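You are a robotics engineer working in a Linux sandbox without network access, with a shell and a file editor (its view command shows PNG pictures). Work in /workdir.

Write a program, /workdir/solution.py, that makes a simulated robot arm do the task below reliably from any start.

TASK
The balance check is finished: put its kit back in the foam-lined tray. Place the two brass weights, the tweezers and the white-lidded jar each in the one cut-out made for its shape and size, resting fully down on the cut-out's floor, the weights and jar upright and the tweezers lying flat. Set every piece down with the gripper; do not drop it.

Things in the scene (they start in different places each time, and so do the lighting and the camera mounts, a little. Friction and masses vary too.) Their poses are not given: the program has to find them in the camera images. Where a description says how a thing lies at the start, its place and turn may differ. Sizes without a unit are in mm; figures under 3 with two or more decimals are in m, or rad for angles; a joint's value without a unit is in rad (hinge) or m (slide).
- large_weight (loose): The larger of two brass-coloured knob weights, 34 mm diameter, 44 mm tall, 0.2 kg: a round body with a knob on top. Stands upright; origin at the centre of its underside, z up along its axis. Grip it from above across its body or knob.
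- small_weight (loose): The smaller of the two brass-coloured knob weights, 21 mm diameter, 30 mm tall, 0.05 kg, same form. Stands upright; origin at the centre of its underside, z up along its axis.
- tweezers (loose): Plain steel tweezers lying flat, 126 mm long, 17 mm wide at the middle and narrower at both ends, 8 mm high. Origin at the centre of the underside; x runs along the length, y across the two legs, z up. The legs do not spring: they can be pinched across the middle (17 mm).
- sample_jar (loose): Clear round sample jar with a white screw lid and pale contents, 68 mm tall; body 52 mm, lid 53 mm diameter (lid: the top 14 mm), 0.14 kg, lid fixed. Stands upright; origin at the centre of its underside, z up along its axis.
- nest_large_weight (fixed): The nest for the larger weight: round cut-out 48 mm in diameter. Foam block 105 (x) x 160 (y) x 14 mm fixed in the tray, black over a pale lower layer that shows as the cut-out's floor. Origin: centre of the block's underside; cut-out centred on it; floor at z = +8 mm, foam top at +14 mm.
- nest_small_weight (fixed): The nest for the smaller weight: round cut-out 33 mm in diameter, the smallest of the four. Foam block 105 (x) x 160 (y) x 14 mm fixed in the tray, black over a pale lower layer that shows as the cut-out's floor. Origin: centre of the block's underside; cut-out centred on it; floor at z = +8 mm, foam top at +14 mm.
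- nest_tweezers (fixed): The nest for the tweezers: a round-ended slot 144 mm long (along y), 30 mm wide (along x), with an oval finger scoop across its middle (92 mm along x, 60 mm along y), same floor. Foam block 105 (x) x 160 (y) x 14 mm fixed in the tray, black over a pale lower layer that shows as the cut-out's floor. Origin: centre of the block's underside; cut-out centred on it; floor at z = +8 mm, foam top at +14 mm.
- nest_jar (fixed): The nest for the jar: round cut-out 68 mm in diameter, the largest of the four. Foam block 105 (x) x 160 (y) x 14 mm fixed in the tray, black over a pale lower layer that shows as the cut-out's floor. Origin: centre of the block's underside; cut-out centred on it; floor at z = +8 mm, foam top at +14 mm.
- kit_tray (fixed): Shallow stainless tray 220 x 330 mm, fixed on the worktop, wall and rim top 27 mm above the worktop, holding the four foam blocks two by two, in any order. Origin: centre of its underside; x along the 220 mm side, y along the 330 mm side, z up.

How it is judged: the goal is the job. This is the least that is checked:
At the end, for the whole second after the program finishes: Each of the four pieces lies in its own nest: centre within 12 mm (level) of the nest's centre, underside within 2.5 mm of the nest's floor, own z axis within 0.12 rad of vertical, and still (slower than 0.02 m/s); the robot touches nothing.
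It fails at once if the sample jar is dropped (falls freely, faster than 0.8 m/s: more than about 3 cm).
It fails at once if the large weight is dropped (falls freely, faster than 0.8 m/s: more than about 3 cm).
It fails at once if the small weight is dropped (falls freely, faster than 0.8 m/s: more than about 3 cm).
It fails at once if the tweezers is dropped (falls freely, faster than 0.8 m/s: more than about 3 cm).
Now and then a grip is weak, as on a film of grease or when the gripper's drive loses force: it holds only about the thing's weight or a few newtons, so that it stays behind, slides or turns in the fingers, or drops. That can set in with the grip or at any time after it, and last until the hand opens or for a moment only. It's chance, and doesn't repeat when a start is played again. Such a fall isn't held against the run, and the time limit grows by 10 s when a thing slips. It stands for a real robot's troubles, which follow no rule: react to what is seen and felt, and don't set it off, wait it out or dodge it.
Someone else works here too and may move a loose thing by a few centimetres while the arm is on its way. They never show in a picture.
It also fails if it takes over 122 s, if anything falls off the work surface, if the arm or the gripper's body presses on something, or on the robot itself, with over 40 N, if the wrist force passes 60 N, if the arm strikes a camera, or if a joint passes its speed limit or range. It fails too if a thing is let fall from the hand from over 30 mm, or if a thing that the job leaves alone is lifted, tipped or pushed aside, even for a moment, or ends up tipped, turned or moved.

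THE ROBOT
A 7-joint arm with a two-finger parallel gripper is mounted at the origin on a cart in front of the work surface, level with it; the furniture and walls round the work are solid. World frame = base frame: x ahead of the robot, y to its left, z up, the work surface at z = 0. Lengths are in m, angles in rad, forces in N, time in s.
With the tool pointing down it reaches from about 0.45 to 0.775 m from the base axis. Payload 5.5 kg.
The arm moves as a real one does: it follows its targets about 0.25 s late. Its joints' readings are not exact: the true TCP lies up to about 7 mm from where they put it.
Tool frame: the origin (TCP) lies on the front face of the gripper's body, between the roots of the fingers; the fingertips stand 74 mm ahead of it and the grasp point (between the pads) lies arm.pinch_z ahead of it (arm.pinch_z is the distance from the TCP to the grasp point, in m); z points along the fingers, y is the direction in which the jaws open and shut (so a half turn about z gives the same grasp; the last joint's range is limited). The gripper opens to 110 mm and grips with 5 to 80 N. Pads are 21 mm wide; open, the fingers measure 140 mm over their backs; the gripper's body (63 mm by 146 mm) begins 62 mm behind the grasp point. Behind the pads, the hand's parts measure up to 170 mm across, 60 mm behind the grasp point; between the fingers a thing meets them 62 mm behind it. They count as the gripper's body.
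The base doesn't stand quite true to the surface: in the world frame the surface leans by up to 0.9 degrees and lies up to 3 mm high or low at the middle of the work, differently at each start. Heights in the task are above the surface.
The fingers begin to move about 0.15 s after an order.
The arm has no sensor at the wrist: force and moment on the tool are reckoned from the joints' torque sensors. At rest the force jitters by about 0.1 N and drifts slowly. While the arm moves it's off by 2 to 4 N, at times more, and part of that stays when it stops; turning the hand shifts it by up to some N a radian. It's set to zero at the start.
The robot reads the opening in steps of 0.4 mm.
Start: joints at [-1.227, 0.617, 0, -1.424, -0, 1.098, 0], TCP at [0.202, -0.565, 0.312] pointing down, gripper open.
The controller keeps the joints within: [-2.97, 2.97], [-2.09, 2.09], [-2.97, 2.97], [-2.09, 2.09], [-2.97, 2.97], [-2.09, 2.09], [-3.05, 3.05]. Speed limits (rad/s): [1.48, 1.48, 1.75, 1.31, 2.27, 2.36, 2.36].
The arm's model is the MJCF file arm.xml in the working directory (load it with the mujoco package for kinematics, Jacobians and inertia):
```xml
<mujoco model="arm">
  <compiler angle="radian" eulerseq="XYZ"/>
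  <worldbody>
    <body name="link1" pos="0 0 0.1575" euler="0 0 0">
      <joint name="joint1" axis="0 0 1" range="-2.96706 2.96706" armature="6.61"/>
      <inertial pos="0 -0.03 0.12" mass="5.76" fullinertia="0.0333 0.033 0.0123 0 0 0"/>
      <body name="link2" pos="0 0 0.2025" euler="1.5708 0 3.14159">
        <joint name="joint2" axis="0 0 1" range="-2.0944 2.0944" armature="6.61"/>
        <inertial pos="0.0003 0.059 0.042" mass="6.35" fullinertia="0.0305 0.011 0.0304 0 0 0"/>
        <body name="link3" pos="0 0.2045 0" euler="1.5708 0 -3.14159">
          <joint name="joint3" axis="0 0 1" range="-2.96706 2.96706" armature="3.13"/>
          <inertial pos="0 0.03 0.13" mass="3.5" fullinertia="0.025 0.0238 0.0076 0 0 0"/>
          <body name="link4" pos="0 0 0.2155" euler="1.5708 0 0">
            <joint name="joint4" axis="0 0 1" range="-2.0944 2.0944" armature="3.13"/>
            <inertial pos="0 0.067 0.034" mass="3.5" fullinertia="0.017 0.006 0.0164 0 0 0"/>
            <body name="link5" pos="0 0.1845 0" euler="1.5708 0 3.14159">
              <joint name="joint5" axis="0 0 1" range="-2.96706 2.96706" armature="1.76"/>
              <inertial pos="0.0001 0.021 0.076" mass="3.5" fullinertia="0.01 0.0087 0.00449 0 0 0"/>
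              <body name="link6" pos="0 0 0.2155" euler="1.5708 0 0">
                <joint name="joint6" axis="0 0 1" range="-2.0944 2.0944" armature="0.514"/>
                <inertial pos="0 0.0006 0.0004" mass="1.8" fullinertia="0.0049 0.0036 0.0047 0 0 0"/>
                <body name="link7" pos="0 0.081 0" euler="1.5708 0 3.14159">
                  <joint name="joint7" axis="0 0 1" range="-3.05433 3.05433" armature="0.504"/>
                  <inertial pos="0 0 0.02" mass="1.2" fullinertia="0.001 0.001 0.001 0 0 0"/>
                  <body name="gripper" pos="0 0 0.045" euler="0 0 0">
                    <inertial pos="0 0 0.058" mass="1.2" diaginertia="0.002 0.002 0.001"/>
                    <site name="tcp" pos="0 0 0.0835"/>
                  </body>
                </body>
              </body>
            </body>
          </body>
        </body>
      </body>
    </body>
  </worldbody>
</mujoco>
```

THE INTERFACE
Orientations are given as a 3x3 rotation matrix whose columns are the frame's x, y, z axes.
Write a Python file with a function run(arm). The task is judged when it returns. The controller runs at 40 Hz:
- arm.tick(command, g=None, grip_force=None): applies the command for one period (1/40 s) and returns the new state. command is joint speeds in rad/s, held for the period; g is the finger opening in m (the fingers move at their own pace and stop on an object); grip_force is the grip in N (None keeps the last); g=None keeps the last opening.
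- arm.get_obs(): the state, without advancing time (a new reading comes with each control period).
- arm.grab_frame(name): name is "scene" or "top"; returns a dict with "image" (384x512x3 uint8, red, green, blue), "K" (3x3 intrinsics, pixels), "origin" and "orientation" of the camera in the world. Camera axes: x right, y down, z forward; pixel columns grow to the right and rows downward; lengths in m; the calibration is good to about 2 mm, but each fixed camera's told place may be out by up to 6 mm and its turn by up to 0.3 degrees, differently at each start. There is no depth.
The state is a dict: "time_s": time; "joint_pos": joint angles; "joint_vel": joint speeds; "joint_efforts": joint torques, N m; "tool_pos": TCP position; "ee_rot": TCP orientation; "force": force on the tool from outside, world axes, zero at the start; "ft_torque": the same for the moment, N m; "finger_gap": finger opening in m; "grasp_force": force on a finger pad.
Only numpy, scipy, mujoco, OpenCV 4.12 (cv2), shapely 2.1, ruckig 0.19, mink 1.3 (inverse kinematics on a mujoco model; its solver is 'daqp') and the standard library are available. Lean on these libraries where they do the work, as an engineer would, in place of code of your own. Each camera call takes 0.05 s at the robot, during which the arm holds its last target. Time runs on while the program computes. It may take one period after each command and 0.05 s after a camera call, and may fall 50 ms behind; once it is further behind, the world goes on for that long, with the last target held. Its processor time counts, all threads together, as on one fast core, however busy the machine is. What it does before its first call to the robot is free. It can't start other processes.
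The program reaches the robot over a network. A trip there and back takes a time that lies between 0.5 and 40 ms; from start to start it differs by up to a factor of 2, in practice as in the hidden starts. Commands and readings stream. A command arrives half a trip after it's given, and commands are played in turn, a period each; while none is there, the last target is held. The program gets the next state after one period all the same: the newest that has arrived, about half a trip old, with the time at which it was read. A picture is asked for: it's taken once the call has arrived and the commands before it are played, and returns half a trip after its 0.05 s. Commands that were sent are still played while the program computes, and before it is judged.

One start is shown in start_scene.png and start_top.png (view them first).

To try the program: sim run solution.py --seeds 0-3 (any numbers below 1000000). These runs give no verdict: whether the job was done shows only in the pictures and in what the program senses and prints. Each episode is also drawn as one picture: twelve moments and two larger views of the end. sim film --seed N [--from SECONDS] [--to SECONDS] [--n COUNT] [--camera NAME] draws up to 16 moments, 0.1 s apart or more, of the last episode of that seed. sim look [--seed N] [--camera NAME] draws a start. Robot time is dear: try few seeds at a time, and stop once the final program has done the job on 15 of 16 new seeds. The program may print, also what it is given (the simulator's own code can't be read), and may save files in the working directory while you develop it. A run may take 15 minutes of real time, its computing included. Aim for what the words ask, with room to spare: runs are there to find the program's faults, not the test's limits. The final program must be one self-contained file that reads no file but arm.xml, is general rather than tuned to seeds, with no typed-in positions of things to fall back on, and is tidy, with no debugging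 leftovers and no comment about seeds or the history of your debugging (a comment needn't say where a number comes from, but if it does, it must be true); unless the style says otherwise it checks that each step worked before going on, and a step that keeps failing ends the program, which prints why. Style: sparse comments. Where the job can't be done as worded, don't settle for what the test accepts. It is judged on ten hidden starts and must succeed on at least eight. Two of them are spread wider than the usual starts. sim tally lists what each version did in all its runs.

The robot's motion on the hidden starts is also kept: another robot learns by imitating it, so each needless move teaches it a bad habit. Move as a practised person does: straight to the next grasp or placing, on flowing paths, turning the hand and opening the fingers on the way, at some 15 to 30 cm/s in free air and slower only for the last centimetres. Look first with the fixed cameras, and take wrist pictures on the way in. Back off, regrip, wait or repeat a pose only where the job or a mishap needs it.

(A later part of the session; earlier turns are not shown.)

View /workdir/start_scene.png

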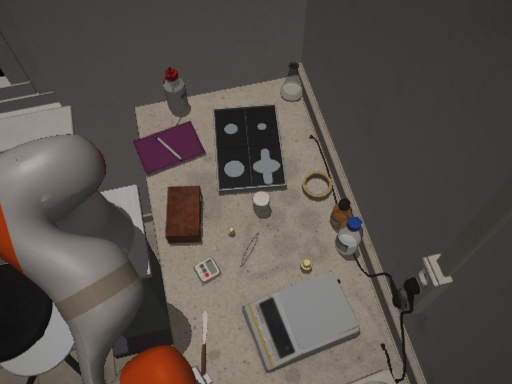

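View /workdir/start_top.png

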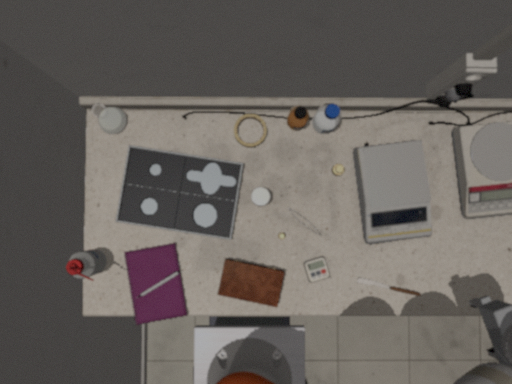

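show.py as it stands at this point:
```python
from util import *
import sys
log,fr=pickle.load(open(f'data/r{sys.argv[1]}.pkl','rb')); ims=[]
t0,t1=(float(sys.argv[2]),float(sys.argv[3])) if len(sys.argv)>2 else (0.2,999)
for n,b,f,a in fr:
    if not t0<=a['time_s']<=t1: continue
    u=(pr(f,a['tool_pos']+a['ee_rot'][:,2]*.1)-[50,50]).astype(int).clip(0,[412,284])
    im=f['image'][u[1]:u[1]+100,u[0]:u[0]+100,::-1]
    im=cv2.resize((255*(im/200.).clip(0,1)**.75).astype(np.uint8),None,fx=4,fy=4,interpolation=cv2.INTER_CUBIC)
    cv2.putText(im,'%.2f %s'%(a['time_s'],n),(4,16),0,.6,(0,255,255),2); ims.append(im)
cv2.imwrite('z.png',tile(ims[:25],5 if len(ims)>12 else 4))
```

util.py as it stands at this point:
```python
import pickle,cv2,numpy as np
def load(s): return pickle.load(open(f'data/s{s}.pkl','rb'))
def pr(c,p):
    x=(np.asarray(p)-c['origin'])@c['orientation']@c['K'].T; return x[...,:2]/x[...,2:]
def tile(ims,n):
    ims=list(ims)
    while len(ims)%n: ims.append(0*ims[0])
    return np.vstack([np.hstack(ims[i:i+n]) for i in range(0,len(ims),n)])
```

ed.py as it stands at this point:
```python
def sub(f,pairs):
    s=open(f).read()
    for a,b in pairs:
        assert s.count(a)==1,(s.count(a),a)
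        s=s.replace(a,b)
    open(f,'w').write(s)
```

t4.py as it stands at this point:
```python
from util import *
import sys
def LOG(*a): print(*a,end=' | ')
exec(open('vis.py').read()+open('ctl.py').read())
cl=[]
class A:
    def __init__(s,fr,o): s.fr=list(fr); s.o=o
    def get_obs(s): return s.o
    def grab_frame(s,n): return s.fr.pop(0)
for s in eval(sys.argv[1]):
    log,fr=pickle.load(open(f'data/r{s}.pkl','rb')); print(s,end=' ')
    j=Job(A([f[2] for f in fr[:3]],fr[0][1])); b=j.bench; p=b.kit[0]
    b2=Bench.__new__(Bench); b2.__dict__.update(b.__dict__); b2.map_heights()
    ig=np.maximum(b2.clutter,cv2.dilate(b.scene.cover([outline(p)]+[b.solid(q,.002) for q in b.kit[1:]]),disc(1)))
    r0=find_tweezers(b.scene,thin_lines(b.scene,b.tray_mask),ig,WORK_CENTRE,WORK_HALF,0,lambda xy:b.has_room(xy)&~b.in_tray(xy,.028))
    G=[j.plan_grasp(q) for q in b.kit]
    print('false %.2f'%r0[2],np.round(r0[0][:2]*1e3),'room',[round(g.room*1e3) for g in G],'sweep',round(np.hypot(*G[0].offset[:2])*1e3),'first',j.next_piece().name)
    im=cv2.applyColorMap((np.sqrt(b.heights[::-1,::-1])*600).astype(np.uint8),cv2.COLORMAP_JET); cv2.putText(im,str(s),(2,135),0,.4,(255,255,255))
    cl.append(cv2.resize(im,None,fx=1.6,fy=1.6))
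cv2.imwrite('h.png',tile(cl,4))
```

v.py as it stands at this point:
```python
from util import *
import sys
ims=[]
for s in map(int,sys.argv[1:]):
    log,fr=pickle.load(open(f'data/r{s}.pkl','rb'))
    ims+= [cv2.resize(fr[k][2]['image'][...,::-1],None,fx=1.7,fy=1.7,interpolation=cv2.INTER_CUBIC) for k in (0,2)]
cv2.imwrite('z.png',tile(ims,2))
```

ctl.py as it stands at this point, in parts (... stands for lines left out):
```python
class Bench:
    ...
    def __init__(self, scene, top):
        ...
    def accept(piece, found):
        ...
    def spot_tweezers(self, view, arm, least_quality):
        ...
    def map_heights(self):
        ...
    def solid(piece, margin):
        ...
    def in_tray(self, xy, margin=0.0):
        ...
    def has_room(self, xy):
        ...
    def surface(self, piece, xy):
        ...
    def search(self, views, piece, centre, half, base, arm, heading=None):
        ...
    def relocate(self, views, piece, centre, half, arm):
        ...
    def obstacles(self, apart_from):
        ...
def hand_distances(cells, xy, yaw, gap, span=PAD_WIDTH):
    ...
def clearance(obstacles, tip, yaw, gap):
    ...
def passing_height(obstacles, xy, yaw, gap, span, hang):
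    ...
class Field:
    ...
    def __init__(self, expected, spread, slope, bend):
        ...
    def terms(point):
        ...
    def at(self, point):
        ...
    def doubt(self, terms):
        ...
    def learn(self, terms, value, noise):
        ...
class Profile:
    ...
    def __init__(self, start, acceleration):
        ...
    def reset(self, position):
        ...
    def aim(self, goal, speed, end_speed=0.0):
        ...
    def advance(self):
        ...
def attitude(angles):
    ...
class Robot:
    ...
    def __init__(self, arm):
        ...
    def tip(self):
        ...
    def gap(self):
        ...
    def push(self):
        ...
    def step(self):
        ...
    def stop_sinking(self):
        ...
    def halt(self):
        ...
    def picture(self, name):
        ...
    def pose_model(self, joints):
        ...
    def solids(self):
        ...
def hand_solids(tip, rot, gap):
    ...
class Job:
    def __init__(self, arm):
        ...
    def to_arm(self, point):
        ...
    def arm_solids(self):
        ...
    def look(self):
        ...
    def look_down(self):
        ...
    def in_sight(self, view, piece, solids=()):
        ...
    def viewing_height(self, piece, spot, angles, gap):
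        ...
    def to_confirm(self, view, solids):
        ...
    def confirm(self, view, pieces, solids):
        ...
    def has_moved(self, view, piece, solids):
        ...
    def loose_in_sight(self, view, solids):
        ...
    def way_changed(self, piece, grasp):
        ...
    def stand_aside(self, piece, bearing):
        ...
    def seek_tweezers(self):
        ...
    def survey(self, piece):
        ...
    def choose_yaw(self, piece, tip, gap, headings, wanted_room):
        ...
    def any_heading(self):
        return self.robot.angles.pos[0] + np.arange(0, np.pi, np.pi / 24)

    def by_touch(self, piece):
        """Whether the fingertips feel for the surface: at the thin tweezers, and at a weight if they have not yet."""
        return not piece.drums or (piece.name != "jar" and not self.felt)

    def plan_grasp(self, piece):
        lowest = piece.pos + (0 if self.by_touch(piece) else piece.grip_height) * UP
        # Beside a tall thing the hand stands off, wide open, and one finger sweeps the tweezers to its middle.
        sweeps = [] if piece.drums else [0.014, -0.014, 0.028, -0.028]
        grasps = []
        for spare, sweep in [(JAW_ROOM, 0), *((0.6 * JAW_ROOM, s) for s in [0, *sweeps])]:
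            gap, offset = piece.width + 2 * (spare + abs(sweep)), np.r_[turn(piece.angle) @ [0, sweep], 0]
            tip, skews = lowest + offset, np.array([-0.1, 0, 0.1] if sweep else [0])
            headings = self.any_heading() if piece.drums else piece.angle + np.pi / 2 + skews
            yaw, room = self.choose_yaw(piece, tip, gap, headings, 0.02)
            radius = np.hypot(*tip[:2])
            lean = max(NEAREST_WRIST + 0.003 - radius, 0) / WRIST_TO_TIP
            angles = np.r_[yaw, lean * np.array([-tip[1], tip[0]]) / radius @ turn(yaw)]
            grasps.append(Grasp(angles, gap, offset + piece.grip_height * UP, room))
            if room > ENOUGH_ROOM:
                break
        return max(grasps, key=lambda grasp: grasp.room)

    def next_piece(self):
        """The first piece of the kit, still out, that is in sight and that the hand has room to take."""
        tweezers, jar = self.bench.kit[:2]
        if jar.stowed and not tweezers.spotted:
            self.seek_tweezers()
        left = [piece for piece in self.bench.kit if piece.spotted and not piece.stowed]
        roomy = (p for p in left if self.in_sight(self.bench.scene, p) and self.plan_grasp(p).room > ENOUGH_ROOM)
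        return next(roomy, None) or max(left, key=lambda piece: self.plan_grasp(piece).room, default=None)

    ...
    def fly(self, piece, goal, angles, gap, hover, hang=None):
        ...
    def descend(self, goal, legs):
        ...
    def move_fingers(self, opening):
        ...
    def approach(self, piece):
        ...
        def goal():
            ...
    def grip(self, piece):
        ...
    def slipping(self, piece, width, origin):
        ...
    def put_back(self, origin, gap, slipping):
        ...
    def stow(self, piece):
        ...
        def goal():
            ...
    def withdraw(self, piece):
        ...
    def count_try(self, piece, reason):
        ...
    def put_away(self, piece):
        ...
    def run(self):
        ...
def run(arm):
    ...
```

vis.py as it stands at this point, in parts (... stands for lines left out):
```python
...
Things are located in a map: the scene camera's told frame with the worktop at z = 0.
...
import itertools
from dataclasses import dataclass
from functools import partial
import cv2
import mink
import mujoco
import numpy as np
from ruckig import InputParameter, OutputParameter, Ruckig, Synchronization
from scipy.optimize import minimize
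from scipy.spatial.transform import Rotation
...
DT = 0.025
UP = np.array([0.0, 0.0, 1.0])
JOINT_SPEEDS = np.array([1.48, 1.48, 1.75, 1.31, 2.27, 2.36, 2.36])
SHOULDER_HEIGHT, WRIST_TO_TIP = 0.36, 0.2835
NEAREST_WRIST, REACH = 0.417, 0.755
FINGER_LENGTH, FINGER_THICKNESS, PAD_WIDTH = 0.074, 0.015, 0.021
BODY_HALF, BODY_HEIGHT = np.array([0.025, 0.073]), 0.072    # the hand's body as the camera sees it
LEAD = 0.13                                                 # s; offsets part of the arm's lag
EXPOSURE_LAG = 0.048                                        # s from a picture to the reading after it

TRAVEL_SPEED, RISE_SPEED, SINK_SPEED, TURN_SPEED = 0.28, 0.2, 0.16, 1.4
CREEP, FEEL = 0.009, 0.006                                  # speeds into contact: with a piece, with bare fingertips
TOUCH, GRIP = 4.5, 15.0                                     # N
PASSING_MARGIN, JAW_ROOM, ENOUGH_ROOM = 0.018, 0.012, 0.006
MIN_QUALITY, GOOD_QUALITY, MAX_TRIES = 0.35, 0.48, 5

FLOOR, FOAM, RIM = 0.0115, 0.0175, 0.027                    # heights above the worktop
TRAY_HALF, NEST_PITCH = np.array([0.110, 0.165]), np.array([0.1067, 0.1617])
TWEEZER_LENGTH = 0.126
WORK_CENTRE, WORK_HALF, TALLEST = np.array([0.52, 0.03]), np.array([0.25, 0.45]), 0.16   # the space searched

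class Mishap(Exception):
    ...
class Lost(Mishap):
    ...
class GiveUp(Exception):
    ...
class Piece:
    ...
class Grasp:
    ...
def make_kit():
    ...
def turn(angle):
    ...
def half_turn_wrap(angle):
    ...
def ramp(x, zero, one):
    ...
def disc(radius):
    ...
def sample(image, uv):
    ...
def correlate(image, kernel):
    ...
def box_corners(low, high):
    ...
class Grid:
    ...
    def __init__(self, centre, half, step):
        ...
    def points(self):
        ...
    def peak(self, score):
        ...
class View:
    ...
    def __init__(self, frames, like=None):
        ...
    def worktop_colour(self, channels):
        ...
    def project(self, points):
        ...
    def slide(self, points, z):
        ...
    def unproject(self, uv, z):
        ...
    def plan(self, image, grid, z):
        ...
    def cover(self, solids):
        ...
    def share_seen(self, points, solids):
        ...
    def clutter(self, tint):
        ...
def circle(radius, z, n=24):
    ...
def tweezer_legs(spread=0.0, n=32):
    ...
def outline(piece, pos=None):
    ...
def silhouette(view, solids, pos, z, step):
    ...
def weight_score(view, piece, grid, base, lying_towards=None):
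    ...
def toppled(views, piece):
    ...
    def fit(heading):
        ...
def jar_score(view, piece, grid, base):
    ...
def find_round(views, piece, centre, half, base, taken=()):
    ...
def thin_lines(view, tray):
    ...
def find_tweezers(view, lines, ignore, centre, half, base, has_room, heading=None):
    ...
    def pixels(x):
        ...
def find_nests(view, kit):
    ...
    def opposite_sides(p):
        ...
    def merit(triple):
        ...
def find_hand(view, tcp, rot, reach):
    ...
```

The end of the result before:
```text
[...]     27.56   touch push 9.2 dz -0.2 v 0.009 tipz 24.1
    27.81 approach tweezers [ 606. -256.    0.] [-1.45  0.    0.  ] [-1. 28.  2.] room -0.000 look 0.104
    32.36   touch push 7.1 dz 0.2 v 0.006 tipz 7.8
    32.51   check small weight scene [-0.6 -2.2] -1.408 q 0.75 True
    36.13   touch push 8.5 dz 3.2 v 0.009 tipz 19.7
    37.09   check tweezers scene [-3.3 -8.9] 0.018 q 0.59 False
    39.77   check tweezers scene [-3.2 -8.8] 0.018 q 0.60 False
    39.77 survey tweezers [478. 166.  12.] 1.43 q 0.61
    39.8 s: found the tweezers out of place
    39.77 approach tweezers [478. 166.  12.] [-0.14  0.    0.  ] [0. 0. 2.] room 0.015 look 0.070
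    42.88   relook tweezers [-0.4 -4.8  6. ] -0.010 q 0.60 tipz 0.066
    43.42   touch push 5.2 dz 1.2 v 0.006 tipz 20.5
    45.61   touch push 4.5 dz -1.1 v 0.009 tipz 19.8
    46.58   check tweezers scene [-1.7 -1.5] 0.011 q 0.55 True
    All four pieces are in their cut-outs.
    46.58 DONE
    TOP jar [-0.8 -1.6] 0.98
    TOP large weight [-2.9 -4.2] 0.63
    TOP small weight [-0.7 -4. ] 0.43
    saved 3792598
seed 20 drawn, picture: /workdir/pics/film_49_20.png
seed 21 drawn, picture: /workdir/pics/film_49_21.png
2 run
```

```bash
cd /workdir; sed -n '/seed 21: /,$p' o.txt | tail -42; python show.py 21 30 47
```

View /workdir/z.png

```text
    23.33 stow held [ 0.1 -0.1 10. ] aside -0.1 yaw -0.17 room 0.021
    25.61   hand [511. 319. 141.] d [0.7 6.3] v 0.13
    27.56   touch push 9.2 dz -0.2 v 0.009 tipz 24.1
    27.68   hand [507. 327.  98.] d [1.  6.2] v 0.00
    27.68   relook tweezers [ 0.2 -0.1  0. ] -0.002 q 0.72 tipz 0.024
    27.81 approach tweezers [ 606. -256.    0.] [-1.45  0.    0.  ] [-1. 28.  2.] room -0.000 look 0.104
    30.81   hand [ 607. -234.  182.] d [-2.2  3.6] v 0.16
    30.81   relook tweezers [ 0.3 -0.5  0. ] -0.008 q 0.64 tipz 0.101
    32.36   touch push 7.1 dz 0.2 v 0.006 tipz 7.8
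    32.51   hand [ 607. -235.   82.] d [-2.5  2.5] v 0.00
    32.51   check small weight scene [-0.6 -2.2] -1.408 q 0.75 True
    32.81   grip gap 16.7 f 15.0
    32.81 stow held [0.1 0.2 2.1] aside 0.2 yaw -0.16 room 0.023
    35.16   hand [486. 158. 169.] d [0.1 5.4] v 0.16
    36.13   touch push 8.5 dz 3.2 v 0.009 tipz 19.7
    36.27   hand [482. 168.  94.] d [-0.3  4.8] v 0.00
    37.09   hand [482. 168. 146.] d [-0.3  5.5] v 0.00
    37.09   check tweezers scene [-3.3 -8.9] 0.018 q 0.59 False
    39.77   check tweezers scene [-3.2 -8.8] 0.018 q 0.60 False
    39.77 survey tweezers [478. 166.  12.] 1.43 q 0.61
    39.8 s: found the tweezers out of place
    39.77 approach tweezers [478. 166.  12.] [-0.14  0.    0.  ] [0. 0. 2.] room 0.015 look 0.070
    42.88   hand [478. 155. 147.] d [-0.3  5.7] v 0.16
    42.88   relook tweezers [-0.4 -4.8  6. ] -0.010 q 0.60 tipz 0.066
    43.42   touch push 5.2 dz 1.2 v 0.006 tipz 20.5
    43.58   hand [478. 157.  95.] d [-0.4  5. ] v 0.00
    43.75   grip gap 16.7 f 15.0
    43.75 stow held [0.1 0.8 3.7] aside 0.8 yaw -0.16 room 0.023
    44.38   hand [480. 162. 132.] d [-0.4  5.1] v 0.06
    45.61   touch push 4.5 dz -1.1 v 0.009 tipz 19.8
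    45.73   hand [482. 166.  94.] d [-0.2  5.1] v 0.00
    46.58   hand [482. 166. 146.] d [-0.4  5.4] v 0.00
    46.58   check tweezers scene [-1.7 -1.5] 0.011 q 0.55 True
    All four pieces are in their cut-outs.
    46.58 DONE
    TOP jar [-0.8 -1.6] 0.98
    TOP large weight [-2.9 -4.2] 0.63
    TOP small weight [-0.7 -4. ] 0.43
    saved 3792598
seed 20 drawn, picture: /workdir/pics/film_49_20.png
seed 21 drawn, picture: /workdir/pics/film_49_21.png
2 run
```

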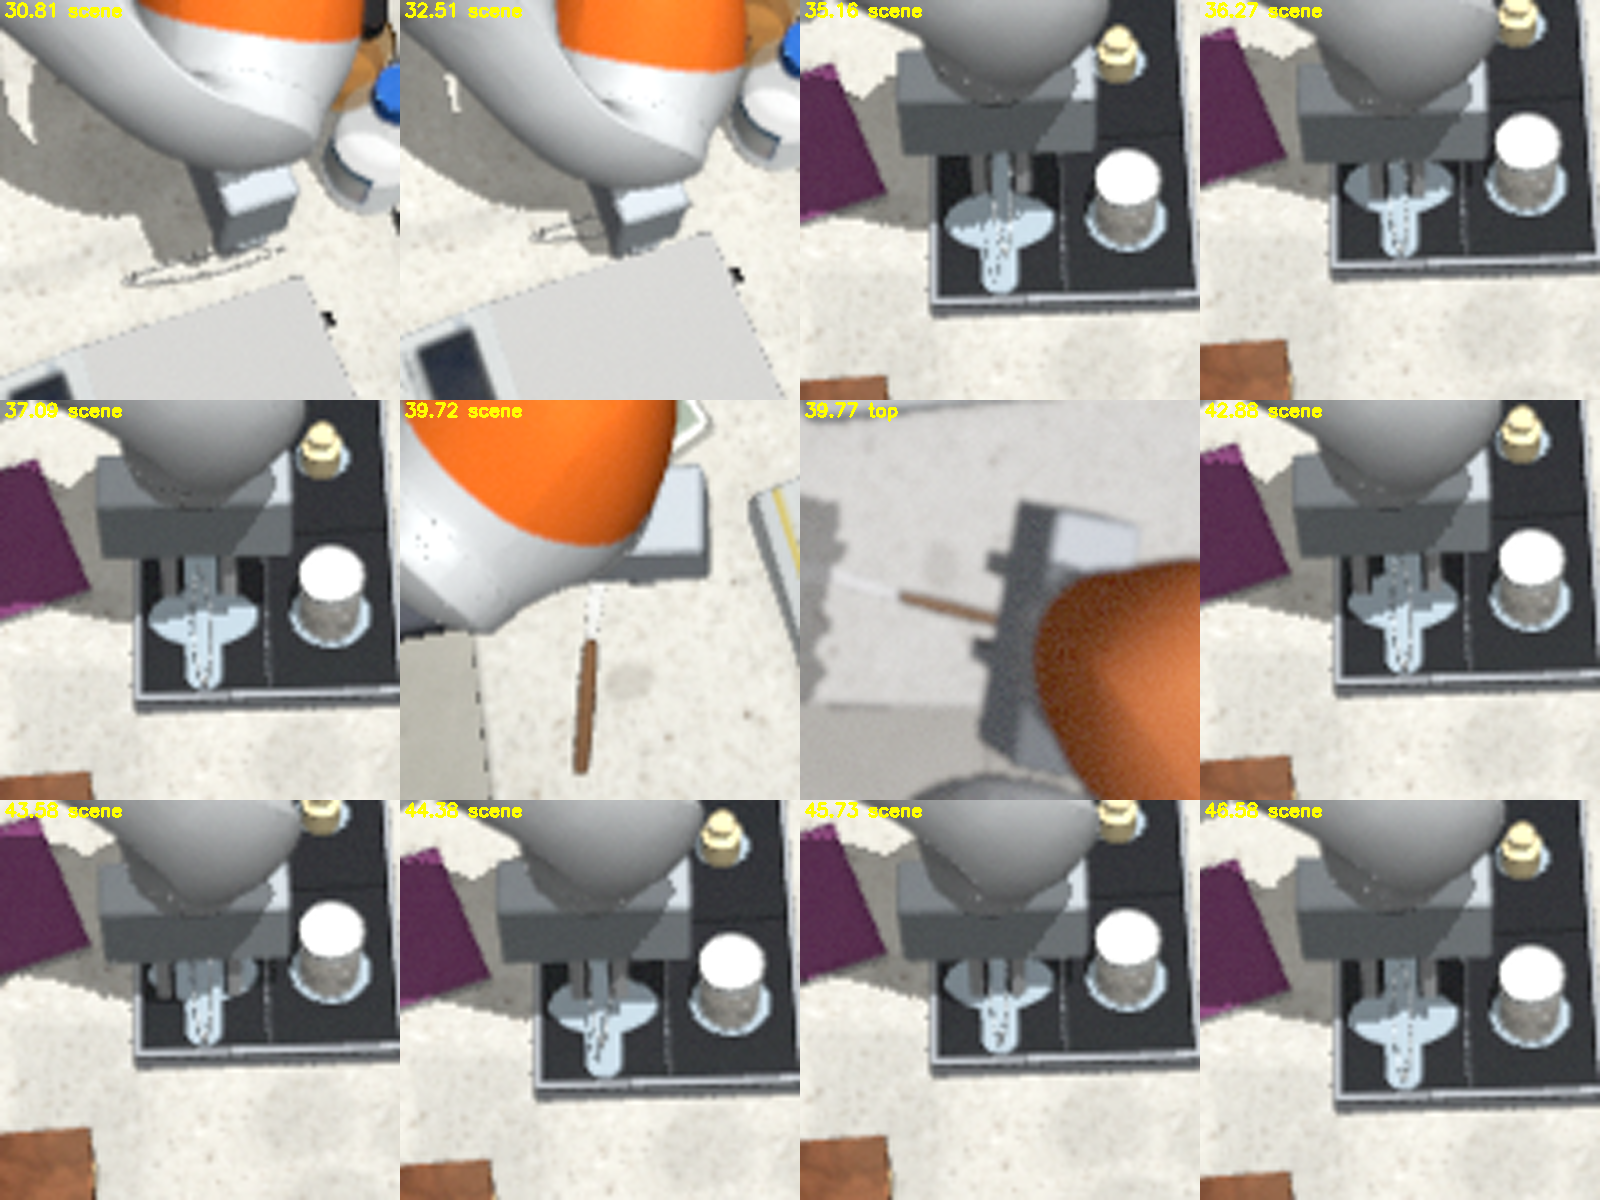

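```bash
cd /workdir; cat > u3.py <<'E'
from util import *
def LOG(*a): pass
exec(open('vis.py').read()+open('ctl.py').read())
ims=[];acc=[]
for s in list(range(20))+[21,22,23]:
    log,fr=pickle.load(open(f'data/r{s}.pkl','rb'))
    b=Bench(View([fr[0][2],fr[1][2]]),View([fr[2][2]])); p=b.kit[0]
    xs,ys=np.meshgrid(np.arange(-.085,.085,.00035),np.arange(-.022,.022,.00035))
    P=np.insert(np.dstack([xs,ys])@turn(p.angle).T+p.pos[:2],2,.003,axis=2)
    im=sample(b.scene.light,b.scene.project(P)); im=cv2.cvtColor((ramp(im-np.median(im),-.5,.25)*255).astype('u1'),8)
    for x in (-.063,0,.063):
        u=int((x+.085)/.00035); im[:25,u]=im[-25:,u]=(0,0,255)
    cv2.putText(im,str(s),(2,15),0,.5,(255,0,0)); im[-1]=0
    ims.append(im)
cv2.imwrite('z.png',tile(ims,3))
E
python u3.py
```

View /workdir/z.png

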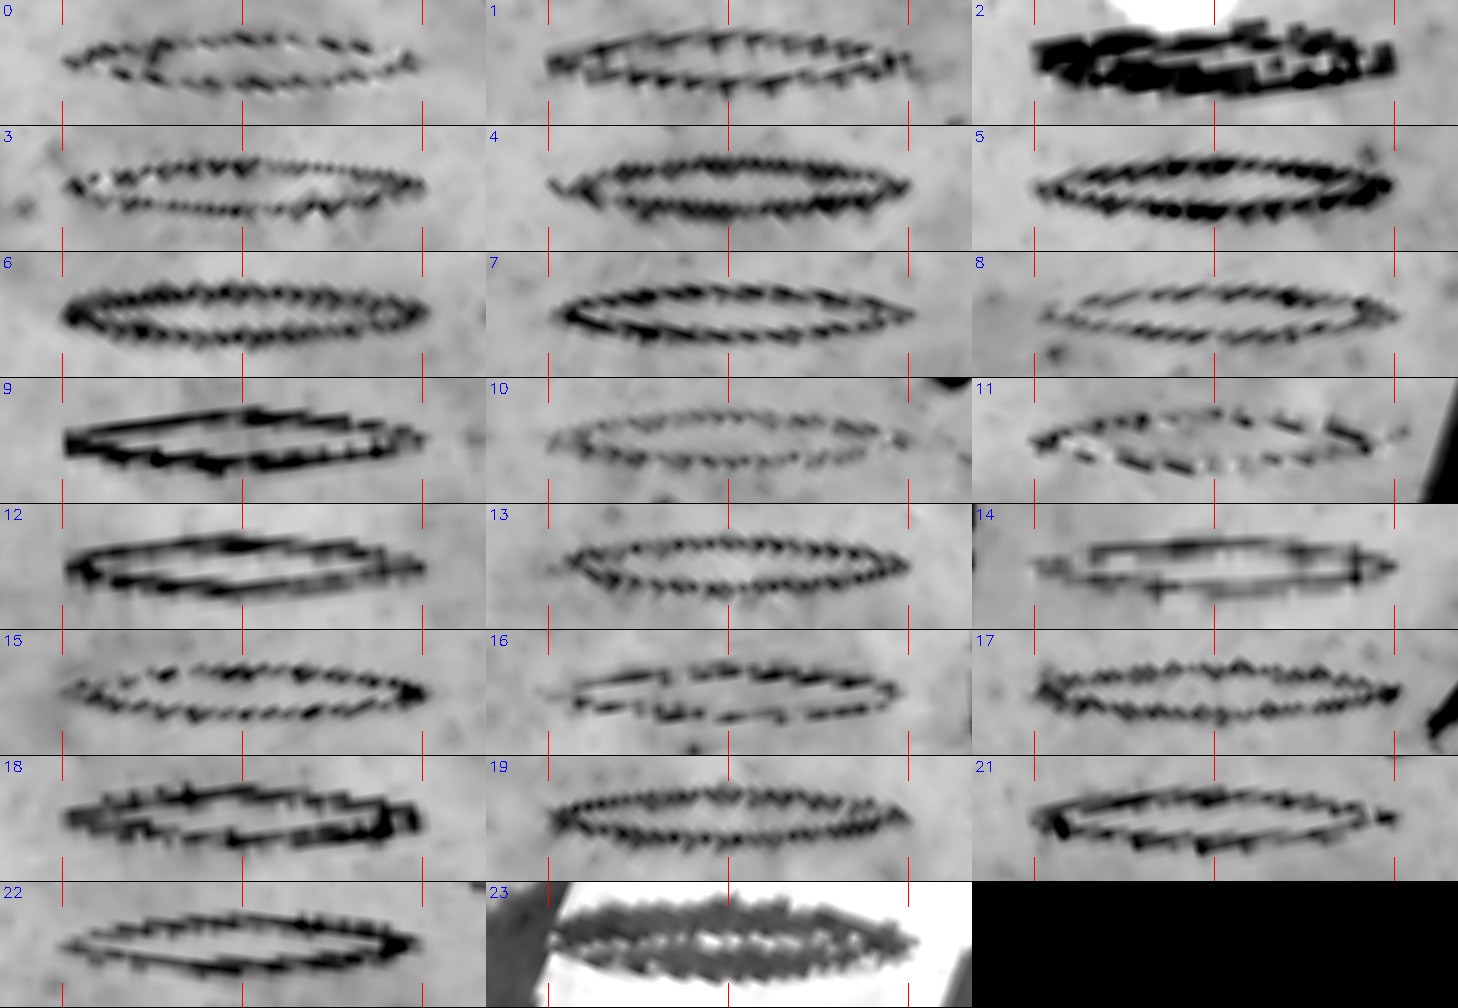

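```bash
cd /workdir; python - <<'E'
from ed import sub
s=open('ctl.py').read()
a=s.index("    def plan_grasp"); b=s.index("    def next_piece")
s=s[:a]+'''    def plan_grasp(self, piece):
        lowest = piece.pos + (0 if self.by_touch(piece) else piece.grip_height) * UP
        options = [(JAW_ROOM, 0, 0), (0.6 * JAW_ROOM, 0, 0)]
        if not piece.drums:
            # Beside a tall thing the hand stands off, wide open, and one finger sweeps the tweezers to its middle.
            options += itertools.product([0.6 * JAW_ROOM], (0.014, -0.014, 0.028, -0.028), (0, 0.1, -0.1))
        grasps = []
        for spare, sweep, skew in options:
            gap, offset = piece.width + 2 * (spare + abs(sweep)), np.r_[turn(piece.angle + skew) @ [0, sweep], 0]
            tip = lowest + offset
            headings = self.any_heading() if piece.drums else [piece.angle + skew + np.pi / 2]
            yaw, room = self.choose_yaw(piece, tip, gap, headings, 0.02)
            radius = np.hypot(*tip[:2])
            lean = max(NEAREST_WRIST + 0.003 - radius, 0) / WRIST_TO_TIP
            angles = np.r_[yaw, lean * np.array([-tip[1], tip[0]]) / radius @ turn(yaw)]
            grasps.append(Grasp(angles, gap, offset + piece.grip_height * UP, room))
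            if room > ENOUGH_ROOM:
                break
        return max(grasps, key=lambda grasp: grasp.room)

'''+s[b:]
open('ctl.py','w').write(s)
sub('vis.py',[("0.35, 0.48, 5","0.35, 0.44, 5")])
E
cat > u4.py <<'E'
from util import *
def LOG(*a): pass
exec(open('vis.py').read()+open('ctl.py').read())
R=[]
for s in range(2,24):
    log,fr=pickle.load(open(f'data/r{s}.pkl','rb'))
    if [f[0] for f in fr[-2:]]!=['top','top'] or s in (9,15,19): continue
    b=Bench(View([fr[0][2],fr[1][2]]),View([fr[2][2]]))
    T=View([f[2] for f in fr[-2:]],b.top); nt,h=find_nests(b.top,b.kit); r=[]
    for p,ne in list(zip(b.kit,nt))[1:]:
        pos,_,q=find_round([T],p,ne,.02,FLOOR); r+=list((pos[:2]-ne)*1e3)
    print(s,np.round(r,1),np.round(b.scene.origin,2)); R.append(r)
print(np.mean(R,0).round(1),np.std(R,0).round(1))
E
python u4.py; python t4.py "[21,22]"
```

```text
2 [-2.8  3.5 -0.7  0.  -1.1  0.3] [ 0.36 -0.74  1.39]
3 [-1.4  3.3 -0.3 -0.2 -0.9  2.9] [ 0.35 -0.72  1.4 ]
4 [-1.  -0.5 -1.2 -1.3 -0.7 -1.7] [ 0.39 -0.7   1.42]
5 [ 0.6  1.1 -1.1  1.6 -0.9 -3.7] [ 0.37 -0.72  1.38]
6 [ 0.2  1.3 -0.3  1.4 -1.6 -2. ] [ 0.4  -0.7   1.42]
7 [-2.6 -0.1 -1.6 -1.1 -2.1 -2.4] [ 0.34 -0.74  1.38]
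8 [ 2.7 -1.4 -0.2 -1.8 -0.4 -4. ] [ 0.36 -0.71  1.41]
10 [-0.8 -0.5 -2.  -6.9 -2.2 -6.8] [ 0.36 -0.71  1.39]
11 [-0.8 -2.  -1.5 -2.8 -2.1 -5.1] [ 0.34 -0.7   1.41]
12 [-0.7 -0.7 -0.8 -3.7 -0.8 -6.5] [ 0.37 -0.7   1.41]
13 [ 0.7 -0.8  0.5 -0.  -0.3 -1. ] [ 0.38 -0.71  1.39]
14 [-0.8  0.5  0.6  0.6 -0.9 -4.2] [ 0.36 -0.7   1.39]
16 [ 0.9 -0.3 -1.2  0.4 -1.  -0.4] [ 0.36 -0.72  1.42]
17 [-1.3  0.2 -1.9 -2.2 -1.1 -6.5] [ 0.37 -0.74  1.39]
18 [ 1.1 -0.  -0.1 -1.   1.7  3.4] [ 0.35 -0.72  1.41]
20 [-0.1  1.4 -0.5 -0.1 -0.1 -2.7] [ 0.34 -0.71  1.39]
21 [-0.8 -1.6 -2.9 -4.2 -0.7 -4. ] [ 0.38 -0.71  1.43]
22 [-3.5 -1.9 -1.9 -5.8 -3.6 -6.3] [ 0.35 -0.7   1.4 ]
23 [-1.4 -2.2 -2.1 -0.1  0.4  1.2] [ 0.35 -0.72  1.4 ]
[-0.6 -0.  -1.  -1.4 -1.  -2.6] [1.4 1.6 0.9 2.3 1.1 3. ]
21 spot [ 606. -256.    0.] 0.02 q 0.73 | false 0.28 [ 373. -252.] room [0, 40, 20, 29] sweep 28 first jar
22 spot [ 589. -234.    0.] -0.38 q 0.76 | false 0.35 [ 304. -158.] room [17, 22, 20, 39] sweep 28 first tweezers
```

```bash
cd /workdir; cat > u5.py <<'E'
from util import *
def LOG(*a): pass
exec(open('vis.py').read()+open('ctl.py').read())
R={};ims=[]
def tip(o): return o['tool_pos']+.074*o['ee_rot'][:,2]
for s in range(2,24):
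    log,fr=pickle.load(open(f'data/r{s}.pkl','rb'))
    if [f[0] for f in fr[-2:]]!=['top','top'] or s in (9,15,19): continue
    b=Bench(View([fr[0][2],fr[1][2]]),View([fr[2][2]]))
    T=View([f[2] for f in fr[-2:]],b.top); nt,h=find_nests(b.top,b.kit)
    for p,ne in list(zip(b.kit,nt))[2:]:
        top=(find_round([T],p,ne,.02,FLOOR)[0][:2]-ne)*1e3
        ks=[k for k,f in enumerate(fr[:-1]) if f[0]=='scene' and np.linalg.norm(tip(f[3])[:2]-p.nest[:2])<.03 and abs(f[3]['finger_gap']-p.width)<.003 and tip(f[3])[2]>.035]
        if not ks: continue
        k=ks[-1]; n,bo,f,a=fr[k]; sh=np.clip(1-EXPOSURE_LAG/(a['time_s']-bo['time_s']),0,1); t=tip(bo)+sh*(tip(a)-tip(bo)); e=tip(fr[k+1][1])
        V=View([f],b.scene); c=p.nest+(t-e)
        pos,_,q=find_round([V],p,c,.012,c[2]); pr_=(pos-c)[:2]*1e3
        V2=View([fr[k+1][2]],b.scene); pos2,_,q2=find_round([V2],p,p.nest,.012,FLOOR); rel=(pos2-p.nest)[:2]*1e3
        print(s,p.name,'top',top.round(1),'held',pr_.round(1),'q %.2f'%q,'release',rel.round(1),'%.2f'%q2,'h',((t-e)*1e3).round(1),'yaw %.2f'%np.arctan2(a['ee_rot'][1,1],a['ee_rot'][0,1]))
        R.setdefault(p.name,[]).append([*top,*pr_,*rel,q])
        u=V.project(c+.015*UP).astype(int); ims.append(cv2.resize(f['image'][u[1]-24:u[1]+16,u[0]-20:u[0]+20,::-1],None,fx=5,fy=5,interpolation=cv2.INTER_CUBIC))
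for n,r in R.items():
    r=np.array(r); r=r[r[:,6]>.45]; print(n,len(r),'top',r[:,:2].mean(0).round(1),r[:,:2].std(0).round(1),'held-top',(r[:,2:4]-r[:,:2]).mean(0).round(1),(r[:,2:4]-r[:,:2]).std(0).round(1),'held-rel',(r[:,2:4]-r[:,4:6]).mean(0).round(1),(r[:,2:4]-r[:,4:6]).std(0).round(1))
cv2.imwrite('z.png',tile(ims,8))
E
python u5.py
```

View /workdir/z.png

```text
2 large weight top [-0.7  0. ] held [0.9 2.8] q 0.78 release [0.1 1. ] 0.80 h [-1.4 -9.6 38.8] yaw 3.11
2 small weight top [-1.1  0.3] held [1.2 2.3] q 0.80 release [0.8 1. ] 0.75 h [ 2.7 -8.5 36.7] yaw 3.11
3 large weight top [-0.3 -0.2] held [-0.4  0.1] q 0.81 release [-0.2 -0.7] 0.82 h [ -1.1 -10.6  64.3] yaw 0.03
3 small weight top [-0.9  2.9] held [-0.5  2.1] q 0.67 release [-1.2  2. ] 0.70 h [-1.8 -8.2 23.7] yaw 0.03
4 large weight top [-1.2 -1.3] held [-0.4 -0.7] q 0.78 release [-1. -1.] 0.79 h [ 4.7 -8.3 29. ] yaw -0.17
4 small weight top [-0.7 -1.7] held [-0.   1.7] q 0.80 release [-0.4  0.9] 0.79 h [-1.7 -9.8 37.7] yaw -0.17
5 large weight top [-1.1  1.6] held [-0.4  1.9] q 0.80 release [-1.3  1.1] 0.77 h [ 3.2 -9.1 40.1] yaw 2.80
5 small weight top [-0.9 -3.7] held [-1.3  0.4] q 0.75 release [-1.8 -0.1] 0.69 h [ 5.2 -7.7 29.2] yaw 2.80
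6 large weight top [-0.3  1.4] held [0.4 1.9] q 0.83 release [0.1 0.9] 0.82 h [-1.3 -9.1 38.6] yaw -0.05
6 small weight top [-1.6 -2. ] held [-0.1  0.9] q 0.79 release [-0.3  0.1] 0.81 h [-3.7 -7.5 33. ] yaw -0.05
7 large weight top [-1.6 -1.1] held [-2.  -1.5] q 0.78 release [-1.8 -1.6] 0.79 h [ -0.6 -10.7  37.4] yaw -0.37
7 small weight top [-2.1 -2.4] held [-0.2 -0.3] q 0.74 release [-0.9 -0.1] 0.76 h [ 0.6 -8.4 39.5] yaw -0.11
8 large weight top [-0.2 -1.8] held [ 0.3 -1. ] q 0.79 release [ 0.2 -1.6] 0.78 h [ 2.5 -9.1 35.8] yaw -0.02
8 small weight top [-0.4 -4. ] held [-0.2 -0.4] q 0.77 release [ 0.  -0.7] 0.71 h [-2.  -7.7 27.7] yaw -0.02
10 large weight top [-2.  -6.9] held [-0.9 -5.3] q 0.80 release [-0.7 -4.9] 0.83 h [ -1.  -10.1  96.5] yaw 0.12
10 small weight top [-2.2 -6.8] held [-0.9 -3.9] q 0.78 release [-1.3 -3.3] 0.81 h [ -1.6 -10.7  32.1] yaw -0.14
11 large weight top [-1.5 -2.8] held [0.4 0. ] q 0.85 release [-0.5 -2.1] 0.81 h [ 1.5 -8.8 31. ] yaw 0.08
11 small weight top [-2.1 -5.1] held [-0.9 -0.3] q 0.79 release [-1.1 -1.7] 0.78 h [-0.4 -1.5 23.9] yaw -0.32
12 large weight top [-0.8 -3.7] held [-1.  -2.9] q 0.81 release [-0.8 -3.3] 0.78 h [ 5.4 -7.4 42.9] yaw 2.88
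12 small weight top [-0.8 -6.5] held [ 0.5 -2.2] q 0.73 release [ 0.6 -2.1] 0.75 h [-0.1 -8.3 32.7] yaw -3.01
13 large weight top [ 0.5 -0. ] held [ 0.3 -0.1] q 0.82 release [-0.3 -1.1] 0.81 h [-1.7 -8.4 37.7] yaw 0.03
13 small weight top [-0.3 -1. ] held [ 0.2 -0. ] q 0.82 release [-0.2 -1.2] 0.74 h [ 1.5 -9.8 40. ] yaw -0.10
14 large weight top [0.6 0.6] held [-0.5  0.7] q 0.82 release [-1.3 -0. ] 0.82 h [-0.7 -7.8 35.7] yaw -0.38
14 small weight top [-0.9 -4.2] held [-1.1 -1.5] q 0.81 release [-1.9 -2.5] 0.79 h [ -2.5 -10.4  40.4] yaw -0.38
16 large weight top [-1.2  0.4] held [-0.9 -0.6] q 0.75 release [-2. -0.] 0.75 h [ 4.8 -6.3 34.8] yaw -0.32
16 small weight top [-1.  -0.4] held [-0.6  0.7] q 0.79 release [-1.1 -0.3] 0.76 h [  0.4 -10.8  35.1] yaw -0.06
17 large weight top [-1.9 -2.2] held [-0.6 -0.9] q 0.84 release [-0.8 -1.5] 0.83 h [ 2.6 -9.  40.2] yaw -0.05
17 small weight top [-1.1 -6.5] held [ 0.5 -2.6] q 0.76 release [-0.1 -3.8] 0.76 h [ 4.2 -8.4 30.1] yaw 0.08
18 large weight top [-0.1 -1. ] held [-1.5 -1.3] q 0.78 release [-2.1 -1.4] 0.77 h [ 0.7 -8.9 36.8] yaw 2.71
18 small weight top [1.7 3.4] held [-0.7  2.8] q 0.73 release [-0.8  3.6] 0.73 h [ 1.2 -9.3 29.7] yaw 2.58
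20 large weight top [-0.5 -0.1] held [-0.3 -0.5] q 0.77 release [ 0.3 -0.6] 0.80 h [  0.2 -10.4  66.1] yaw -0.25
20 small weight top [-0.1 -2.7] held [-0.4  0.5] q 0.82 release [-0.3 -0.9] 0.79 h [ 0.3 -9.5 34.8] yaw -0.25
21 large weight top [-2.9 -4.2] held [-1.  -2.7] q 0.81 release [-1.1 -3.8] 0.80 h [-2.8 -6.8 62.7] yaw -0.04
21 small weight top [-0.7 -4. ] held [-1.  -1.9] q 0.77 release [-1.2 -3.2] 0.74 h [ 3.4 -7.9 42.5] yaw -0.17
22 large weight top [-1.9 -5.8] held [-1.3 -1.4] q 0.82 release [-1.9 -3.8] 0.82 h [ 3.1 -9.1 42.1] yaw 2.70
22 small weight top [-3.6 -6.3] held [-1.2 -1.3] q 0.80 release [-1.6 -3.3] 0.80 h [-2.1 -9.  39.7] yaw 2.83
23 large weight top [-2.1 -0.1] held [-0.7  0.8] q 0.79 release [-0.5  0.4] 0.80 h [ 3.4 -9.7 67. ] yaw -0.16
23 small weight top [0.4 1.2] held [0.1 2.7] q 0.80 release [0.1 2.2] 0.80 h [-2.9 -7.8 40. ] yaw -0.16
large weight 19 top [-1.  -1.4] [0.9 2.3] held-top [0.5 0.9] [0.9 1.3] held-rel [0.3 0.7] [0.5 0.7]
small weight 19 top [-1.  -2.6] [1.1 3. ] held-top [0.6 2.6] [1.1 1.6] held-rel [0.3 0.7] [0.3 0.7]
```

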